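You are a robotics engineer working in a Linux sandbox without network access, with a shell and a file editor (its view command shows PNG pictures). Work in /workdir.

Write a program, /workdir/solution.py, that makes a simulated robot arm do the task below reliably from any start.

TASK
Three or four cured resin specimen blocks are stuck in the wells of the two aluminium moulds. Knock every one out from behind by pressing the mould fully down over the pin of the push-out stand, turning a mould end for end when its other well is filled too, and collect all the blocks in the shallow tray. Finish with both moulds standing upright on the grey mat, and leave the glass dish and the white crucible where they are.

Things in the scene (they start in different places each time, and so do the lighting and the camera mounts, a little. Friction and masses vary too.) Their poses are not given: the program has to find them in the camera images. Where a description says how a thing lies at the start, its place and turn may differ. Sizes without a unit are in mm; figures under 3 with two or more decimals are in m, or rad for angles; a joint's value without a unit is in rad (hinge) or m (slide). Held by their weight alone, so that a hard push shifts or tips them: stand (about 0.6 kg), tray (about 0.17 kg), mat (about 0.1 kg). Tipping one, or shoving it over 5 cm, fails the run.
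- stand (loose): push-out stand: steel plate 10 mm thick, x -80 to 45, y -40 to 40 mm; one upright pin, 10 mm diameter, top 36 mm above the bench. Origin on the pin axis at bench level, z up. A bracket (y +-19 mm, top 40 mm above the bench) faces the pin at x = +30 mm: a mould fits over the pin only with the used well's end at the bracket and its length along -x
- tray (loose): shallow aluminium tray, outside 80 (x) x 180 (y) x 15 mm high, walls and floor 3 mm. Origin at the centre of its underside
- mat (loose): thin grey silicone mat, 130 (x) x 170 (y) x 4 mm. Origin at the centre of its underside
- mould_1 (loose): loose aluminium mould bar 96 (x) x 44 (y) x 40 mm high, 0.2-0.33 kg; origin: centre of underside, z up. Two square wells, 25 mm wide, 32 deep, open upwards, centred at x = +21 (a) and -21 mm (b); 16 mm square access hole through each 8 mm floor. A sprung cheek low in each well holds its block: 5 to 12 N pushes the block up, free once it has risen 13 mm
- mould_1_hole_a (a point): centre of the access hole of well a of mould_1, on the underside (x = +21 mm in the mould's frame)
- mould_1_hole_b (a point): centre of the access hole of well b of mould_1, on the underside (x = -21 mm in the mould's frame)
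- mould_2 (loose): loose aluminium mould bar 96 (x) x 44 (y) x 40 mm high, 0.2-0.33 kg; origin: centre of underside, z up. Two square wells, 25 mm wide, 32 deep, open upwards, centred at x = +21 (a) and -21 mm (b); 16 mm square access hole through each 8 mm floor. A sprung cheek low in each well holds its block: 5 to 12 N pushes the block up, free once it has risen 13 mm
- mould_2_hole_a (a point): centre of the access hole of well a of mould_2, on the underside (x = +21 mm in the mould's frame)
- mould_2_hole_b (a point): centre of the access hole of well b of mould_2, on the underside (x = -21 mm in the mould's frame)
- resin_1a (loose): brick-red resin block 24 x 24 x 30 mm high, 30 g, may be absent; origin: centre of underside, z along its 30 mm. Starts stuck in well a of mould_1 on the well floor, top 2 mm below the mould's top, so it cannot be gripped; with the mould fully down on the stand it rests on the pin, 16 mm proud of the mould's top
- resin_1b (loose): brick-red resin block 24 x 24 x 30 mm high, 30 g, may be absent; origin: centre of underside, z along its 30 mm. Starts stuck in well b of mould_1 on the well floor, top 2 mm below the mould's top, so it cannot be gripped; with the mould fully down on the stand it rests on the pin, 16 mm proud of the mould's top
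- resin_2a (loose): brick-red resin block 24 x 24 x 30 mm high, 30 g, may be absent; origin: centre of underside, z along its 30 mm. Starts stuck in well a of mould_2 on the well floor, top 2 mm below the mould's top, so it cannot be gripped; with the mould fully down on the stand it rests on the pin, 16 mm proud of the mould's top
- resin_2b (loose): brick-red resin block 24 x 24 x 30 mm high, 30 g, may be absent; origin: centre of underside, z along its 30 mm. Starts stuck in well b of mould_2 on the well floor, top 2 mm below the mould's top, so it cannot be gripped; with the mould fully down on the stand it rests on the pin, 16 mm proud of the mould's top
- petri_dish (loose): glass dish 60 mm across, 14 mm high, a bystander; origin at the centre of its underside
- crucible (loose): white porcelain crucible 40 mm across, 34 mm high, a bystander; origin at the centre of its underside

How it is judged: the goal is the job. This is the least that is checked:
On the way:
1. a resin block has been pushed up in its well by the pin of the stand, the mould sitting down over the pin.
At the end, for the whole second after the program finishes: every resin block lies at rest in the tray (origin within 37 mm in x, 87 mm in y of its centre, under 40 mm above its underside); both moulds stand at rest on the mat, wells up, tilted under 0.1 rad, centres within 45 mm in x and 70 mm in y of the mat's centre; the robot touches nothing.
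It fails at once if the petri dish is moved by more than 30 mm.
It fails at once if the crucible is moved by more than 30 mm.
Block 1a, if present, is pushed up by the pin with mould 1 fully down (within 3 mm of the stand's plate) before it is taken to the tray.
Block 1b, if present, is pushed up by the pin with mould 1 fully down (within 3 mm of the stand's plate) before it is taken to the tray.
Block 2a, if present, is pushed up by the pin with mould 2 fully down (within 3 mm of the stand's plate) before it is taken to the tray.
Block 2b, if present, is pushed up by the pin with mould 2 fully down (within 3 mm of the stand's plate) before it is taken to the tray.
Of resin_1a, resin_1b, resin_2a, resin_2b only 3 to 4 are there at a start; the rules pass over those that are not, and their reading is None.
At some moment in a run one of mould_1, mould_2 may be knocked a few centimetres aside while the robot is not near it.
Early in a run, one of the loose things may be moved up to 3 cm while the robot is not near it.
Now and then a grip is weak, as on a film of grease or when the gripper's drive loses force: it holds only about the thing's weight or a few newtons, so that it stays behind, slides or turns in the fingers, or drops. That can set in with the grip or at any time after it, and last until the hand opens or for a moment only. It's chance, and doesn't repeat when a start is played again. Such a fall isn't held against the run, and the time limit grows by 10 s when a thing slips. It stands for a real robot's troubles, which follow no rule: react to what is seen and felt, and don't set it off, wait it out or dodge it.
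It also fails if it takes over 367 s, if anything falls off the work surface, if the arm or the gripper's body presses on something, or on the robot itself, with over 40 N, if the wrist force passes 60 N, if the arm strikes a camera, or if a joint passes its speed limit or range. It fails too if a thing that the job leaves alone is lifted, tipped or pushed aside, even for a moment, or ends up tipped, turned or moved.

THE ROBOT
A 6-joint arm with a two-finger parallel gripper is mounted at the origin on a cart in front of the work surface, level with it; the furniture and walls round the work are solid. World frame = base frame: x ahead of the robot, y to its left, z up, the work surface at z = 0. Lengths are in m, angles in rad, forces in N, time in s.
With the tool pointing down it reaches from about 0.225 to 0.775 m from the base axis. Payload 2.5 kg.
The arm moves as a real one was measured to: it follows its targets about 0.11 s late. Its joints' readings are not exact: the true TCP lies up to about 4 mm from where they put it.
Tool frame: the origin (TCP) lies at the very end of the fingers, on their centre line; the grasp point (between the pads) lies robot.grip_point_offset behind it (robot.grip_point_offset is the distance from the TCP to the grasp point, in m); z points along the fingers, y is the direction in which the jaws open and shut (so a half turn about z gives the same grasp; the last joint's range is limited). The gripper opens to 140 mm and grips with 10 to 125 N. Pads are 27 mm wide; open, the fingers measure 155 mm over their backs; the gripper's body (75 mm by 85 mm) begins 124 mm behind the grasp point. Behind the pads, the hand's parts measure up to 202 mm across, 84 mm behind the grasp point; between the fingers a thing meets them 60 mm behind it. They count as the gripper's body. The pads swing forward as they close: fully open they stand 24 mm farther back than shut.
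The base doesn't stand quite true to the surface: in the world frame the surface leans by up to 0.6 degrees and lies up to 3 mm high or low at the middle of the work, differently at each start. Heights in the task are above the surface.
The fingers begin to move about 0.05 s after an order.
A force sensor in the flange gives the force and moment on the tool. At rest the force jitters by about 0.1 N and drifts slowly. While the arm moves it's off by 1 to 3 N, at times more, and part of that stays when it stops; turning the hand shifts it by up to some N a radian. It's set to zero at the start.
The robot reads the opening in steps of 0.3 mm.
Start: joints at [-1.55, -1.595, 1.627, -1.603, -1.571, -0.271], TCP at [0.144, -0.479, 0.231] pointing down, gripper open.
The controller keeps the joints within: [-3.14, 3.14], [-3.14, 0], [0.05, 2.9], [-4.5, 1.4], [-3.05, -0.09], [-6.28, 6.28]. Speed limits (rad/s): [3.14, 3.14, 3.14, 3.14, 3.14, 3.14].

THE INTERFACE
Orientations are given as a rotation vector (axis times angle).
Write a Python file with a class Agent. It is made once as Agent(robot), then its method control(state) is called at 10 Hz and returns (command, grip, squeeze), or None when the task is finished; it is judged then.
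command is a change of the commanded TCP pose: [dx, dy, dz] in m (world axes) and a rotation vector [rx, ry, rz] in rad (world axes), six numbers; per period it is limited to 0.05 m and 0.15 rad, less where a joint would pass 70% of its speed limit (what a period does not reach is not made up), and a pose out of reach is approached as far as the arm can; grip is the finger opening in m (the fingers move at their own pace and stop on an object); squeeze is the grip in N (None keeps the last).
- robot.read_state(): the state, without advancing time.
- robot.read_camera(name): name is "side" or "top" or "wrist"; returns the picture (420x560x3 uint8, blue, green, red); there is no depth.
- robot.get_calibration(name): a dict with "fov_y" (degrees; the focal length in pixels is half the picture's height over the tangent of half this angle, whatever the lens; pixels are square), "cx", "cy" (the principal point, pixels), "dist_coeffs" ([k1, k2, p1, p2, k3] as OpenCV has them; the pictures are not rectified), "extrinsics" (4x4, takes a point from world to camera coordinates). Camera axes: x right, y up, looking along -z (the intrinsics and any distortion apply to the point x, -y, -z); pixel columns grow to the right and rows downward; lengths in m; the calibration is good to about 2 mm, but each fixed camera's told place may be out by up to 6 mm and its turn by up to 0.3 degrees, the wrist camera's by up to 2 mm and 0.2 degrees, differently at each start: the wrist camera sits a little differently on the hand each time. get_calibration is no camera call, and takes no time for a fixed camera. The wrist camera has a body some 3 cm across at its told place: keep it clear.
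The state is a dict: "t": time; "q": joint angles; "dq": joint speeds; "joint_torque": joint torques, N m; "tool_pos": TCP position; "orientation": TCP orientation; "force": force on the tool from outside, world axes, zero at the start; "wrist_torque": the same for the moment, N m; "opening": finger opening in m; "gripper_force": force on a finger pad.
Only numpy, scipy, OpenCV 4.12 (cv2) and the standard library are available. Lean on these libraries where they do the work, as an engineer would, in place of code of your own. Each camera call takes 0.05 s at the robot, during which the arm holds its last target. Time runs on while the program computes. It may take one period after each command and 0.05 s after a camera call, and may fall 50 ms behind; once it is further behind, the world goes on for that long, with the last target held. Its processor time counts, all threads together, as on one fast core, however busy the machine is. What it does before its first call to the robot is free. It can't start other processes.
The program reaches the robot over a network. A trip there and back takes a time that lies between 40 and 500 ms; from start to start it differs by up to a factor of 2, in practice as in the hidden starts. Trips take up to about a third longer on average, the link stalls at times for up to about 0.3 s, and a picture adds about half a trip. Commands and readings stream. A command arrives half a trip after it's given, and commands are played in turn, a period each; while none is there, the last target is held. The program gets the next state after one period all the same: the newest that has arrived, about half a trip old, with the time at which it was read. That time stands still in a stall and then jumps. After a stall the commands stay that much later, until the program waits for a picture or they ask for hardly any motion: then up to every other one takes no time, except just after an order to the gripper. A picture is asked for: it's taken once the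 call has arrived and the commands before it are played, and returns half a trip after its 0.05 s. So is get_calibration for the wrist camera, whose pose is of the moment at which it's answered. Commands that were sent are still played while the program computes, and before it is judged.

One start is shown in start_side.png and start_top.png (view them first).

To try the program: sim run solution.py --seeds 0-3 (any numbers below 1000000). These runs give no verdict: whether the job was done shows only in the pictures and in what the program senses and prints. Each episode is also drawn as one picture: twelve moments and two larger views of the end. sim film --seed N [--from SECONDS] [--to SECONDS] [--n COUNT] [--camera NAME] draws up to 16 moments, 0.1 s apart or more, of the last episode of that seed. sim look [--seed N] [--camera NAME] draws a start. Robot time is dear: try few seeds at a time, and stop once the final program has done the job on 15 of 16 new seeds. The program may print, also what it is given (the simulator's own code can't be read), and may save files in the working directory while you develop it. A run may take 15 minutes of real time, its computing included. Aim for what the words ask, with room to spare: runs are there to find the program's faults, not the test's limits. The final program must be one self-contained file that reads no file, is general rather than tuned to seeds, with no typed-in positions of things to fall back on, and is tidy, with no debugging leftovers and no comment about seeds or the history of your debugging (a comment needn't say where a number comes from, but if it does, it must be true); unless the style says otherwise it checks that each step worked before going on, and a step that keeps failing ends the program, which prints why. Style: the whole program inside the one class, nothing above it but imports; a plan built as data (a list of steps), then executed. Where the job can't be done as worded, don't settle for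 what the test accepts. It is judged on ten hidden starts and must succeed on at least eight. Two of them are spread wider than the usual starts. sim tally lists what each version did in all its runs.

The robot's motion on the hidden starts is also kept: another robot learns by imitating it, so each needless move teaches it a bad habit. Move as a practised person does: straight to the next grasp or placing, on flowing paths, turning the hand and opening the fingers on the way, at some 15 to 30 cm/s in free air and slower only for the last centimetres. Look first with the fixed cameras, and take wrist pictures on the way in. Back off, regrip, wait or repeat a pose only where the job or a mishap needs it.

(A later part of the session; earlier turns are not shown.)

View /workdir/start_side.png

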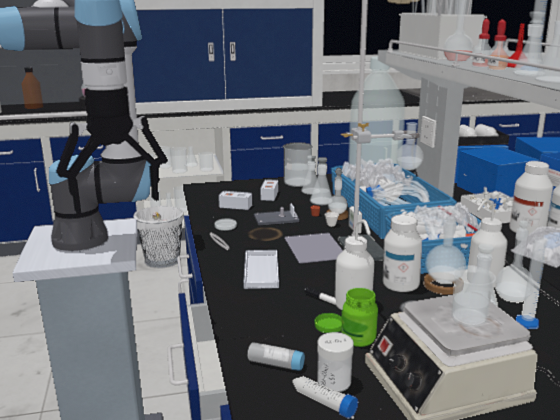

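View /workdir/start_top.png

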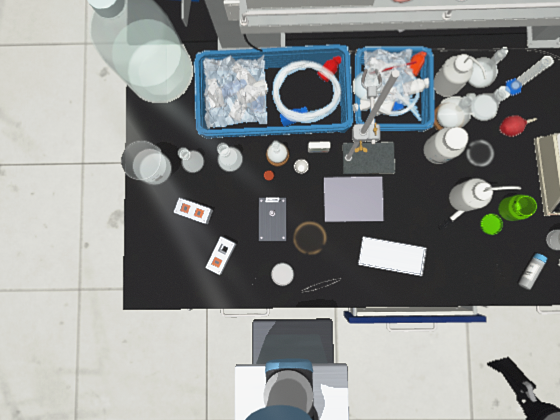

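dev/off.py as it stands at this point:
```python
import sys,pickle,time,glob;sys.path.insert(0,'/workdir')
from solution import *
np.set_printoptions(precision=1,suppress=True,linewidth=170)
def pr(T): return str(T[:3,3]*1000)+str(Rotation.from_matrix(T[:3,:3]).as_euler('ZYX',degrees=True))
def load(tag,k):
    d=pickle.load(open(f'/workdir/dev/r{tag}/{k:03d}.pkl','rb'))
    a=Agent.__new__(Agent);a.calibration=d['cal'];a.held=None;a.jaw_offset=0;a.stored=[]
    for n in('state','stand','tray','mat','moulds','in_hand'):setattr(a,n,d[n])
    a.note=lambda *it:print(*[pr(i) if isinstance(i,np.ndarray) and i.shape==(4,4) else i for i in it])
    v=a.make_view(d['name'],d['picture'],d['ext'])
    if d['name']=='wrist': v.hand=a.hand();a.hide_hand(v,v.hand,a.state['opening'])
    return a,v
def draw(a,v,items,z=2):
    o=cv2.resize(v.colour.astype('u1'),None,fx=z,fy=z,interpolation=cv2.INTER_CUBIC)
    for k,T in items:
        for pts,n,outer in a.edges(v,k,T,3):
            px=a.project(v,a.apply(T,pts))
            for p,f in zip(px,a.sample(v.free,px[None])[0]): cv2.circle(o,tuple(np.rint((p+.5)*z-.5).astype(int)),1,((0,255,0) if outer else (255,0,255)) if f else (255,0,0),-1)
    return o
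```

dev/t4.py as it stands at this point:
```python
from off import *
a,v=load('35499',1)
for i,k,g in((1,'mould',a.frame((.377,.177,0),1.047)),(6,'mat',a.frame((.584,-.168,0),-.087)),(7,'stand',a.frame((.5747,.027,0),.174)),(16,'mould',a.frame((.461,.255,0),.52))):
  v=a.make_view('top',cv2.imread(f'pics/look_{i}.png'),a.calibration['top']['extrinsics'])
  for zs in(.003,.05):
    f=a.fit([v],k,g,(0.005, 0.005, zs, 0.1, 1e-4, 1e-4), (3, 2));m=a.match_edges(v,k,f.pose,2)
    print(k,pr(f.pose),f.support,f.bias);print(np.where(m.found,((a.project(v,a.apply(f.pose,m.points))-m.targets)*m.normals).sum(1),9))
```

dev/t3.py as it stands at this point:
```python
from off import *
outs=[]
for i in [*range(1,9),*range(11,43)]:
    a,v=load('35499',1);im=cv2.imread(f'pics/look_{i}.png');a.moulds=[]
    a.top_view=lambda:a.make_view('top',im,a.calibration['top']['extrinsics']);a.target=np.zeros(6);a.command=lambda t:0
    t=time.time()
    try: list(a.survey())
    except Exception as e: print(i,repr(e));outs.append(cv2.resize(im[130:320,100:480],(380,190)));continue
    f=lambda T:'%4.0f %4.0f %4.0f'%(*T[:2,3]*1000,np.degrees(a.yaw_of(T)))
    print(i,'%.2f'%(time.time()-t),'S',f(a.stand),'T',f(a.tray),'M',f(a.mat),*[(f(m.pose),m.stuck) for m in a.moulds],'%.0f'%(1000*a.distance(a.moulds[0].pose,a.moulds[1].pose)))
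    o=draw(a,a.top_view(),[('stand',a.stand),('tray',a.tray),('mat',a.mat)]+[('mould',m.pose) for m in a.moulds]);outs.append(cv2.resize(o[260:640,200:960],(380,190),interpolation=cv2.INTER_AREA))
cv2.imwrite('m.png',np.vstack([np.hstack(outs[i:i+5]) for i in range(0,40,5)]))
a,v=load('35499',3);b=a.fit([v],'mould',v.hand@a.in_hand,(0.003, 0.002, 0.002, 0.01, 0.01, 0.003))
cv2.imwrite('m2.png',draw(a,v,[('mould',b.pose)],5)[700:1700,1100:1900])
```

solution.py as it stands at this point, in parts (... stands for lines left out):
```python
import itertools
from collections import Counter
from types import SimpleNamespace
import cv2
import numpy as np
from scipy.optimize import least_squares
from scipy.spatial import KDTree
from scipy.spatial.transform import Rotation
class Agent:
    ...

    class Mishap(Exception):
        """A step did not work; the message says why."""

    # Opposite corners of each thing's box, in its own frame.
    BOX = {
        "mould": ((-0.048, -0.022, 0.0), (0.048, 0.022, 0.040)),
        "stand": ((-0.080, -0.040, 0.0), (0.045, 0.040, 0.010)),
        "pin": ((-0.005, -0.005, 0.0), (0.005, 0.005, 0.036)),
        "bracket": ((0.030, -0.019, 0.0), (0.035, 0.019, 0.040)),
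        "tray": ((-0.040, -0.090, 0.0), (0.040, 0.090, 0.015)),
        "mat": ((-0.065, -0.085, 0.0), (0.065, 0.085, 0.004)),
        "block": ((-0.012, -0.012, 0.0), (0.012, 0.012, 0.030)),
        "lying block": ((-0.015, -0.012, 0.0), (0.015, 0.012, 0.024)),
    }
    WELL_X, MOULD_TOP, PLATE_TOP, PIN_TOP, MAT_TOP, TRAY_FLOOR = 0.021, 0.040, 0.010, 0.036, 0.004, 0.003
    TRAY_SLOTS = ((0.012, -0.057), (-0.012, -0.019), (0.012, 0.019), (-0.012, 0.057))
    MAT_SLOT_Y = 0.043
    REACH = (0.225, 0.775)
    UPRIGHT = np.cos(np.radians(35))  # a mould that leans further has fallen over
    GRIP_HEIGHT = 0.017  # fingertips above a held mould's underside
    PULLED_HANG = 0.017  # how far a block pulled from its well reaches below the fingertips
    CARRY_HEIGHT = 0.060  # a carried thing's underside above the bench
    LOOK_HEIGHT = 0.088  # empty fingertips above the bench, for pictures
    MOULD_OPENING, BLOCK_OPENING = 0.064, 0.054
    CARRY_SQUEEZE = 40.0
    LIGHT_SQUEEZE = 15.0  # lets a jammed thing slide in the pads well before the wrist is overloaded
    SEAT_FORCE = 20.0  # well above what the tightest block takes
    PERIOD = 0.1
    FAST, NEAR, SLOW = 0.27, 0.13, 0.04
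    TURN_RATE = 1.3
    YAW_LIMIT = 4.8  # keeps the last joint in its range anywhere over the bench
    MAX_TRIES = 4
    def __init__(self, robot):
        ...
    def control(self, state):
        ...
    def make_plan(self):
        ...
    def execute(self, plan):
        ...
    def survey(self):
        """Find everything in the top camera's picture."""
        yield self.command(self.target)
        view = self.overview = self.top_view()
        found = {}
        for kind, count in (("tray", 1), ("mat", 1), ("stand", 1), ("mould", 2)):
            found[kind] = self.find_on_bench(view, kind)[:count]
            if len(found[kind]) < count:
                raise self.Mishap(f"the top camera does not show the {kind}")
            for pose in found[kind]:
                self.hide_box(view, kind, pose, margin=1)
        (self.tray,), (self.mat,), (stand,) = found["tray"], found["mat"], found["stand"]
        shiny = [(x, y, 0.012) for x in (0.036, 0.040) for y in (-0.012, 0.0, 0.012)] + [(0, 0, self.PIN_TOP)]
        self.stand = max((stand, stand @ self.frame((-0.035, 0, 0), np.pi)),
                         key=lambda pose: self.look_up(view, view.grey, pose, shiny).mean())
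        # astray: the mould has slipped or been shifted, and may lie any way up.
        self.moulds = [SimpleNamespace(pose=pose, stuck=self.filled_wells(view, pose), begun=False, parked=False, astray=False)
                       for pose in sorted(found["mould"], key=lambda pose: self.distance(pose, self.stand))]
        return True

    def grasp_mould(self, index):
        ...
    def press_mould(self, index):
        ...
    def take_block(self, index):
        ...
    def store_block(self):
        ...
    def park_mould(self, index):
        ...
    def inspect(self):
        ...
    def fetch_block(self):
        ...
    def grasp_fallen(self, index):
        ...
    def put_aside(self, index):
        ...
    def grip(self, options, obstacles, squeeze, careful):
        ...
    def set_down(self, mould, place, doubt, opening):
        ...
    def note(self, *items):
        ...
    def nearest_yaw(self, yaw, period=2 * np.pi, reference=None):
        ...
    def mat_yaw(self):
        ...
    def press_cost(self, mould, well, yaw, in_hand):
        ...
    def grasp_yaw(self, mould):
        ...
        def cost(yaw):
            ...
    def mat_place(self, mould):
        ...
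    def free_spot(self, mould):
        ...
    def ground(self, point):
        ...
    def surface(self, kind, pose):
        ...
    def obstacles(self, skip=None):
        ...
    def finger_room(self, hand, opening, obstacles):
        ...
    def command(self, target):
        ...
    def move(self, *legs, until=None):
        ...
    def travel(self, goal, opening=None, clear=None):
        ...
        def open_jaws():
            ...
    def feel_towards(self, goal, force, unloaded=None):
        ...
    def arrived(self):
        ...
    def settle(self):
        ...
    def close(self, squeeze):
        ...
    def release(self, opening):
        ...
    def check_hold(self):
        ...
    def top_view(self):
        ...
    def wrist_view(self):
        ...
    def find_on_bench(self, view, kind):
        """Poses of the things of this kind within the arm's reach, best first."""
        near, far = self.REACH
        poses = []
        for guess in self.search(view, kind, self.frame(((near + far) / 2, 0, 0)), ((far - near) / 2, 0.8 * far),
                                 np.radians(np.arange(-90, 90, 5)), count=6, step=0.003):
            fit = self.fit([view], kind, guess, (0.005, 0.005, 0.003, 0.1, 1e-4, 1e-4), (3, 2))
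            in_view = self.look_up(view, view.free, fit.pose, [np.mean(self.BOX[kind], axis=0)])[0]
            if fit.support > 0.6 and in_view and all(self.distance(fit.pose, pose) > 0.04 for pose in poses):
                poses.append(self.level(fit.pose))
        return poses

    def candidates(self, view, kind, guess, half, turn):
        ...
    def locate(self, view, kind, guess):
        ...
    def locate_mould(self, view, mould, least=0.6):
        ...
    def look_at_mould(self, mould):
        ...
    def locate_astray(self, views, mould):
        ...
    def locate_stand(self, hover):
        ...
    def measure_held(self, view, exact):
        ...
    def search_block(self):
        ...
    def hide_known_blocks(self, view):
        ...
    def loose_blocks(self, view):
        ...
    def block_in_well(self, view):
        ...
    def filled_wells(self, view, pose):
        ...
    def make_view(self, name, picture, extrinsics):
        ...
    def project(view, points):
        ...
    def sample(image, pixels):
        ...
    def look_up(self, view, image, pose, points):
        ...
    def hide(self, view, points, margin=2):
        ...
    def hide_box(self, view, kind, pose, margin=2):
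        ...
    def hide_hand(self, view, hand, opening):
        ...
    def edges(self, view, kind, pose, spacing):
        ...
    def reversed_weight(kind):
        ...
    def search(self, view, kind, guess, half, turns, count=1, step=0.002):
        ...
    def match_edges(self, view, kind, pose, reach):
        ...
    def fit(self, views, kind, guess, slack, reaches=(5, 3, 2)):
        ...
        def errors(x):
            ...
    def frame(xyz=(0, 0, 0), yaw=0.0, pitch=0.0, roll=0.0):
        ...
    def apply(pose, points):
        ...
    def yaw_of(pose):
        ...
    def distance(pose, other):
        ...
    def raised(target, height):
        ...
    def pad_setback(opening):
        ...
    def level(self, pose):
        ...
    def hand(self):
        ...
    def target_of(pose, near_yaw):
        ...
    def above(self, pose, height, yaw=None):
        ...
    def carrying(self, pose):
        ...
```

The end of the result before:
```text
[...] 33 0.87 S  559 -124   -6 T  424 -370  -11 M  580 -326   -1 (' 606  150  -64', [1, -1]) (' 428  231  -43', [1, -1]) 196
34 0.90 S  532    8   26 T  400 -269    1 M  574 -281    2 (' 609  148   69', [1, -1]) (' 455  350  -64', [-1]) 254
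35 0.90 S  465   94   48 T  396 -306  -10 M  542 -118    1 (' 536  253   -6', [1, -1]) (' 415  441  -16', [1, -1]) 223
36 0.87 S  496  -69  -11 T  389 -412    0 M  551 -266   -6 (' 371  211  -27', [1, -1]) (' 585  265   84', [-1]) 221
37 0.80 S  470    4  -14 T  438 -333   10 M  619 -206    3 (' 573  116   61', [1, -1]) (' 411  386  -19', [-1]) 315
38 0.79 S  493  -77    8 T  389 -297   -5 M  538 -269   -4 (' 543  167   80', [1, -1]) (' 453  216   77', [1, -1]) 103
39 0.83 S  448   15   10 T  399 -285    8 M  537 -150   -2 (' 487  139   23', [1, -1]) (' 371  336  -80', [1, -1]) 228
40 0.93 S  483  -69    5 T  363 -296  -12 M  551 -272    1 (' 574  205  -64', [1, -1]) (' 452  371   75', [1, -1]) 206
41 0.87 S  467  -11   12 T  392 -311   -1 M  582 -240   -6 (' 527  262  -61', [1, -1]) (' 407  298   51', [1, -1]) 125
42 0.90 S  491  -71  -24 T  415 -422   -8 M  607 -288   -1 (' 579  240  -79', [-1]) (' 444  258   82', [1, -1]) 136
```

```bash
cd /workdir; cat > dev/t4.py <<'E'
from off import *
a,v=load('35499',1);outs=[]
for i in (6,7,19):
  v=a.make_view('top',cv2.imread(f'pics/look_{i}.png'),a.calibration['top']['extrinsics']);print(i)
  gs=a.search(v,'mould',a.frame((.5,0,0)),(.275,.62),np.radians(np.arange(-90,90,5)),6,.003);it=[]
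  for g in gs:
    f=a.fit([v],'mould',g,(0.005, 0.005, 0.003, 0.1, 1e-4, 1e-4), (3, 2));print(pr(g),pr(f.pose),f.support,f.score);it.append(('mould',f.pose))
  outs.append(draw(a,v,it,4)[650:1300,500:1100])
cv2.imwrite('m.png',np.hstack(outs))
E
python3 dev/t4.py
```

View /workdir/m.png

```text
6
[407. 252.   0.][-85.   0.   0.] [406.9 253.8  -0.2][-82.   0.  -0.] 0.9523809523809523 0.963047619047619
[548. 270.   0.][35.  0.  0.] [544.2 269.3  -0.3][33.1 -0.   0. ] 0.5 0.5433333333333333
[278. -66.   0.][-90.   0.   0.] [284.6 -66.1  -0.4][-89.   0.  -0.] 0.5238095238095238 0.5278095238095238
[278.   6.   0.][-90.   0.   0.] [284.7   4.6  -0.4][-91.1   0.   -0. ] 0.4523809523809524 0.4563809523809524
[278.  54.   0.][-90.   0.   0.] [285.5  54.   -0.5][-91.  -0.  -0.] 0.38095238095238093 0.4116190476190476
[ 275. -222.    0.][-90.   0.   0.] [ 275.8 -225.1    0.1][-90.7   0.   -0. ] 0.8333333333333334 0.8573333333333334
7
[554. 270.   0.][15.  0.  0.] [552.1 267.1  -0.4][17.3 -0.   0. ] 0.5714285714285714 0.6274285714285714
[650. 198.   0.][75.  0.  0.] [651.4 200.5  -0.1][74. -0. -0.] 0.9761904761904762 0.9855238095238095
[ 275. -210.    0.][85.  0.  0.] [ 273.1 -211.9    0.2][85.3 -0.   0. ] 0.5 0.5173333333333333
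[284. -60.   0.][85.  0.  0.] [279.1 -57.8   0.2][86.3  0.   0. ] 0.5 0.484
[545.  33.   0.][10.  0.  0.] [543.5  33.7   0.1][11.  0. -0.] 0.6666666666666666 0.6573333333333333
[290.  69.   0.][85.  0.  0.] [284.3  68.1   0.2][85.9 -0.   0. ] 0.4523809523809524 0.443047619047619
19
[608. 276.   0.][-65.   0.   0.] [605.3 276.9  -0.2][-67.1   0.    0. ] 0.5714285714285714 0.594095238095238
[380. 261.   0.][25.  0.  0.] [381.7 259.1  -0.5][24.5  0.   0. ] 0.8571428571428571 0.9411428571428571
[287. -42.   0.][-90.   0.   0.] [294.6 -42.1  -0.5][-91.1  -0.   -0. ] 0.38095238095238093 0.38495238095238093
[287.   6.   0.][-90.   0.   0.] [295.6   8.8  -0.5][-91.  -0.  -0.] 0.4523809523809524 0.4563809523809524
[290.  57.   0.][-90.   0.   0.] [296.6  56.8  -0.4][-91.1  -0.   -0. ] 0.35714285714285715 0.36114285714285715
[ 281. -228.    0.][-90.   0.   0.] [ 281.4 -229.9    0. ][-91.1  -0.   -0. ] 0.7857142857142857 0.7963809523809524
```

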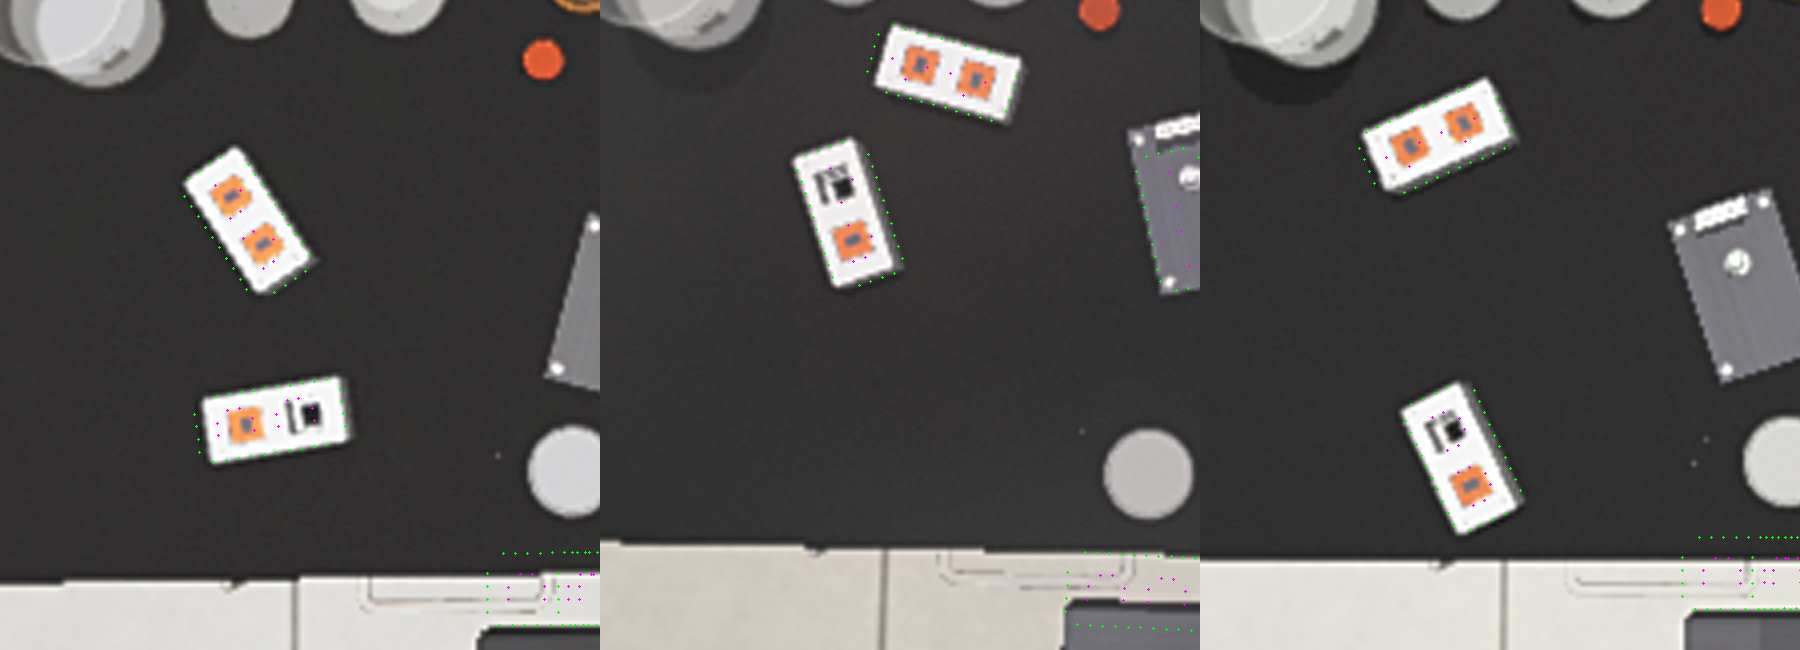

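```bash
cd /workdir; python3 - <<'E'
s=open('solution.py').read()
def rep(a,b):
    global s
    assert s.count(a)==1,(a,s.count(a))
    s=s.replace(a,b)
rep('''        "stand": ((''','''        "mould's top": ((-0.048, -0.022, 0.039), (0.048, 0.022, 0.040)),
        "stand": ((''')
rep('("stand", 1), ("mould", 2)):','("stand", 1), ("mould\'s top", 2)):')
rep('sorted(found["mould"],','sorted(found["mould\'s top"],')
rep('''            in_view = self.look_up(view, view.free, fit.pose, [np.mean(self.BOX[kind], axis=0)])[0]
            if fit.support > 0.6 and in_view and all(''','''            unclaimed = self.look_up(view, view.free, fit.pose, [np.mean(self.BOX[kind], axis=0)])[0]
            if kind == "mould's top" and not self.filled_wells(view, fit.pose):
                continue
            if fit.support > 0.55 and unclaimed and all(''')
rep("np.arange(-90, 90, 5)), count=6","np.arange(-90, 90, 5)), count=5")
open('solution.py','w').write(s)
E
python3 dev/t3.py | cut -c1-140; cat solution.py dev/wrap.py > dev/run.py; sim run dev/run.py --seeds 1
```

```text
1 0.78 S  525   22    8 T  395 -352   -4 M  586 -245    2 (' 379  177   60', [1]) (' 594  277   55', [1, -1]) 237
2 0.76 S  562  -61   12 T  406 -321   -1 M  622 -241    1 (' 588  207   42', [1, -1]) (' 517  308  -76', [1, -1]) 123
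3 0.75 S  494 -107  -39 T  423 -276  -10 M  560 -308   -4 (' 541  206  -34', [-1]) (' 413  248  -19', [1, -1]) 135
4 0.77 S  534  -82  -20 T  416 -402   -5 M  563 -308   -6 (' 616  194  -69', [1, -1]) (' 485  241   52', [1, -1]) 139
5 0.76 S  513   61    2 T  379 -372   -7 M  556 -211    0 (' 566  197  -85', [-1]) (' 438  424   45', [1, -1]) 260
6 0.76 S  499    4  -16 T  416 -354  -11 M  585 -168   -3 (' 408  247  -82', [-1]) (' 547  265   32', [1, -1]) 140
7 0.74 S  576   26   11 T  403 -314   -4 M  595 -227   -2 (' 650  194   74', [1, -1]) (' 552  268   17', [-1]) 122
8 0.77 S  582   49    5 T  408 -308   11 M  616 -210   -2 (' 627  177  -54', [-1]) (' 536  424  -65', [1, -1]) 263
11 0.76 S  501  -25   -8 T  454 -266   -2 M  579 -212   -1 (' 561  269  -69', [1, -1]) (' 404  260   81', [-1]) 157
12 0.77 S  612   53   20 T  443 -281    8 M  577 -143   -7 (' 515  152  -73', [1, -1]) (' 447  318    4', [-1]) 179
13 0.72 S  554  107    6 T  494 -253    8 M  602  -99   -1 (' 554  308   83', [1, -1]) (' 515  418   10', [-1]) 116
14 0.75 S  543  -19    3 T  399 -355   -1 M  572 -253    2 (' 578   77    2', [1]) (' 517  230  -45', [1, -1]) 164
15 0.76 S  559  -16   22 T  440 -231    1 M  579 -204   -1 (' 620  160   71', [-1]) (' 538  415   69', [1, -1]) 268
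16 0.69 S  523  -55  -15 T  409 -396    9 M  606 -226   -2 (' 560  225   69', [1, -1]) (' 465  253   29', [1, -1]) 99
17 0.76 S  528   36   16 T  355 -353    5 M  588 -228   -4 (' 561  223   15', [-1]) (' 416  219   -5', [1, -1]) 144
18 0.69 S  474  -60  -38 T  396 -409   -4 M  601 -217    3 (' 563  101  -70', [-1]) (' 398  433   -2', [1, -1]) 371
19 0.79 S  514   65   19 T  456 -251    7 M  577 -280    1 (' 608  272  -68', [1, -1]) (' 382  259   24', [-1]) 226
20 0.72 S  550   42    1 T  415 -353    7 M  610 -290    4 (' 632  233  -81', [1, -1]) (' 487  370    5', [1]) 199
21 0.77 S  571   42  -10 T  444 -321    1 M  597 -254    3 (' 605  251    6', [1, -1]) (' 424  294   57', [1]) 186
22 0.76 S  523   10  -31 T  400 -348    1 M  557 -203   -1 (' 618  268  -66', [1]) (' 482  370   61', [1, -1]) 171
23 0.72 S  509   -3  -18 T  402 -374   11 M  571 -188   -2 (' 611  150   20', [-1]) (' 465  253   62', [1, -1]) 179
24 0.75 S  479   81   43 T  404 -329   -9 M  563 -198   -3 (' 579  164   65', [1, -1]) (' 422  308   28', [1]) 213
25 0.78 S  489   86    5 T  368 -346    6 M  521 -341   -6 (' 593  176   85', [-1]) (' 413  222  -85', [1, -1]) 186
26 0.77 S  493   -2   24 T  407 -304    4 M  568 -159    2 (' 459  177  -84', [1]) (' 541  322   50', [1, -1]) 167
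27 0.72 S  486  -21  -12 T  385 -364  -12 M  568 -278   -2 (' 409  243   52', [1, -1]) (' 584  235  -48', [1, -1]) 175
28 0.69 S  495   23   11 T  434 -343    4 M  557 -170    3 (' 536  305   78', [1, -1]) (' 416  309  -39', [1]) 120
29 0.72 S  513   74    5 T  399 -294   -8 M  595 -237   -3 (' 578  343  -36', [1, -1]) (' 408  394  -23', [1, -1]) 178
30 0.75 S  523   43  -13 T  434 -345   -9 M  607 -143   -6 (' 595  286  -79', [1, -1]) (' 507  411   79', [1]) 153
31 0.73 S  548  -53   -9 T  397 -285   -9 M  597 -262    3 (' 618  254  -51', [1, -1]) (' 474  349  -48', [1, -1]) 172
32 0.76 S  489  -86    1 T  364 -331   -4 M  562 -329    0 (' 570  262  -76', [-1]) (' 439  292  -26', [1, -1]) 135
33 0.74 S  559 -124   -6 T  424 -370  -11 M  580 -326   -1 (' 606  151  -64', [1, -1]) (' 431  227  -44', [1, -1]) 191
34 0.77 S  532    8   26 T  400 -269    1 M  574 -281    2 (' 607  144   69', [1, -1]) (' 456  343  -61', [-1]) 249
35 0.77 S  465   94   48 T  396 -306  -10 M  542 -118    1 (' 536  254   -6', [1, -1]) (' 419  439  -16', [1, -1]) 219
36 0.76 S  496  -69  -11 T  389 -412    0 M  551 -266   -6 (' 374  206  -26', [1, -1]) (' 583  258   84', [-1]) 216
37 0.70 S  470    4  -14 T  438 -333   10 M  619 -206    3 (' 571  113   61', [1, -1]) (' 411  385  -19', [-1]) 316
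38 0.69 S  493  -77    8 T  389 -297   -5 M  538 -269   -4 (' 543  163   80', [1, -1]) (' 454  215   77', [1, -1]) 103
39 0.71 S  448   15   10 T  399 -285    8 M  537 -150   -2 (' 487  139   23', [1, -1]) (' 372  335  -81', [1, -1]) 227
40 0.74 S  483  -69    5 T  363 -296  -12 M  551 -272    1 (' 574  205  -64', [1, -1]) (' 452  370   74', [1, -1]) 205
41 0.68 S  467  -11   12 T  392 -311   -1 M  582 -240   -6 (' 529  257  -61', [1, -1]) (' 408  298   50', [1, -1]) 128
42 0.72 S  491  -71  -24 T  415 -422   -8 M  607 -288   -1 (' 579  235  -79', [-1]) (' 444  258   83', [1, -1]) 136
seed 1: ran (96.64 s, 3.13 s of it while the program computed)
  peaks (forces smoothed over 0.04 s; joint_speed as a share of its limit): {'wrist_N': 39.18, 'joint_speed': 0.51}
  printed:
    tag 35499
      5.5 #2 mould 0.993 1.35 0.41 [589.8 200.6  -3.5][43.9  0.1  0. ]
      9.4 #3 held 0.875 1.39 0.399 [ -0.6   1.4 -17.9][0.2 0.6 0. ]
      9.4 #3 stand 0.916 0.000281 0 [562.4 -67.4  -5.7][12.9  0.   0. ]
      11.3 #3 seat 0.0024 True
      15.3 #4 tray 0.844 0.000214 [ 407.8 -325.6   -0.4][-1.8  0.   0. ]
      16.5 #4 store [ 1.4  4.3 -0.7] 16.8
      19.3 #5 mould 0.95 1.35 0.331 [543.3 -72.1   8.6][13.  0. -0.]
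      24.6 #6 held 0.957 1.45 0.39 [ 11.    1.3 -19.2][0.  0.4 0. ]
      24.6 #6 stand 0.988 0.000296 0 [567.  -69.1  -4.4][13.3 -0.  -0. ]
      26.7 #6 seat 0.00087 True
      30.6 #7 tray 1 0.000158 [ 409.6 -328.9   -0.9][-1.9  0.  -0. ]
      31.8 #7 store [-5.2  1.9 -1. ] 16.7
      34.5 #8 mould 0.856 1.31 0.345 [546.7 -74.2   7.1][-166.6   -0.     0. ]
      38.2 #9 held 0.96 1.54 0.359 [-12.1   1.4 -18.5][-0.  -0.2 -0. ]
      38.2 #9 mat 0.993 0.000189 [ 627.1 -250.2   -4.4][ 0.8  0.  -0. ]
      40.4 #9 park -0.000816 True
      44.3 #10 mould 0.993 1.47 0.379 [522.7 302.2  -2.9][-75.9   0.   -0. ]
      48.6 #11 held 0.897 1.6 0.425 [ -0.2   1.4 -17.9][ 0.   0.3 -0. ]
      48.6 #11 stand 0.874 0.000322 0 [562.1 -67.3  -6.5][12.8  0.   0. ]
      50.3 #11 seat 0.00322 True
      54.0 #12 tray 0.917 0.000164 [ 407.9 -325.6   -1.1][-1.9  0.   0. ]
      55.1 #12 store [1.2 4.6 0.1] 16.8
      57.6 #13 mould 0.95 1.33 0.332 [543.2 -71.4   9. ][13.1 -0.   0. ]
      62.8 #14 held 0.914 1.41 0.374 [ 10.7   1.3 -19.5][-0.   0.5  0. ]
      62.8 #14 stand 0.988 0.00029 0 [567.  -69.1  -4.4][13.3 -0.  -0. ]
      64.9 #14 seat 0.00102 True
      68.5 #15 tray 0.989 0.000215 [ 410.  -328.6   -1. ][-1.9  0.   0. ]
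      69.7 #15 store [-5.7  2.3 -0.4] 16.7
      72.2 #16 mould 0.885 1.34 0.348 [546.9 -74.3   6.9][-166.6    0.     0. ]
      75.8 #17 held 0.869 1.47 0.382 [-11.9   1.4 -18.2][ 0.  -0.3 -0. ]
      75.8 #17 mat 0.842 0.00019 [ 627.5 -250.3   -4.3][0.8 0.  0. ]
      75.8 #17 mould 0.976 1.38 0.416 [ 589.3 -246.4    1.1][172.4  -0.   -0. ]
      78.8 #17 park -0.00072 True
      80.5 #18 mould 0.936 1.41 0.353 [ 588.7 -245.8   -0.9][172.3  -0.   -0.1]
      80.5 #18 mould 0.883 1.28 0.39 [ 620.7 -321.8   -0.4][-179.2   -0.     0. ]
      80.5 #18 final [38.7  5. ] [ 7.8 71.5]
    80.5 s, inspect: a mould is out of place on the mat
      81.9 #19 mould 0.971 1.4 0.37 [ 588.9 -246.2   -0.6][172.2  -0.    0. ]
      85.1 #20 held 0.981 1.59 0.39 [ -0.4   1.4 -17.1][ 0.1 -0.1 -0. ]
      85.1 #20 mat 0.824 0.000583 [ 628.5 -282.5  -10.6][0.9 0.1 0. ]
      86.6 #20 park 0.00537 True
      88.5 #21 mould 0.883 1.29 0.383 [ 620.7 -322.2   -0. ][-179.2    0.     0. ]
      91.4 #22 held 1 1.58 0.402 [  0.    1.5 -17.5][ 0.1 -0.2  0. ]
      91.4 #22 mat 1 0.000444 [ 626.6 -249.9   -5.3][0.7 0.1 0. ]
      91.4 #22 mould 0.817 1.24 0.464 [ 620.3 -239.2   -2. ][-179.2   -0.1   -0. ]
      93.2 #22 park 0.000959 True
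      95.0 #23 mould 0.765 1.19 0.384 [ 620.4 -239.4   -1.8][-178.8   -0.    -0. ]
      95.0 #23 mould 0.962 1.28 0.542 [ 619.3 -309.9    0.4][-178.7    0.    -0. ]
      95.0 #23 final [ 6.  10.6] [ 8.  59.8]
    Done: 4 blocks in the tray, both moulds on the mat.
seed 1 drawn, picture: /workdir/pics/film_6_1.png
1 run
```

View /workdir/pics/film_6_1.png

```bash
cd /workdir; cat > dev/t5.py <<'E'
from off import *
tag=sys.argv[1];ks=list(map(int,sys.argv[2:]));o=[]
for k in ks:
    a,v=load(tag,k);im=v.colour.astype('u1').copy();cv2.putText(im,str(k),(5,20),0,.7,(0,255,255),2);o.append(im)
while len(o)%3:o.append(0*o[0])
cv2.imwrite('m.png',np.vstack([np.hstack(o[i:i+3]) for i in range(0,len(o),3)]))
E
python3 dev/t5.py 35499 3 5 6 9 17 18 20 22 23
```

View /workdir/m.png

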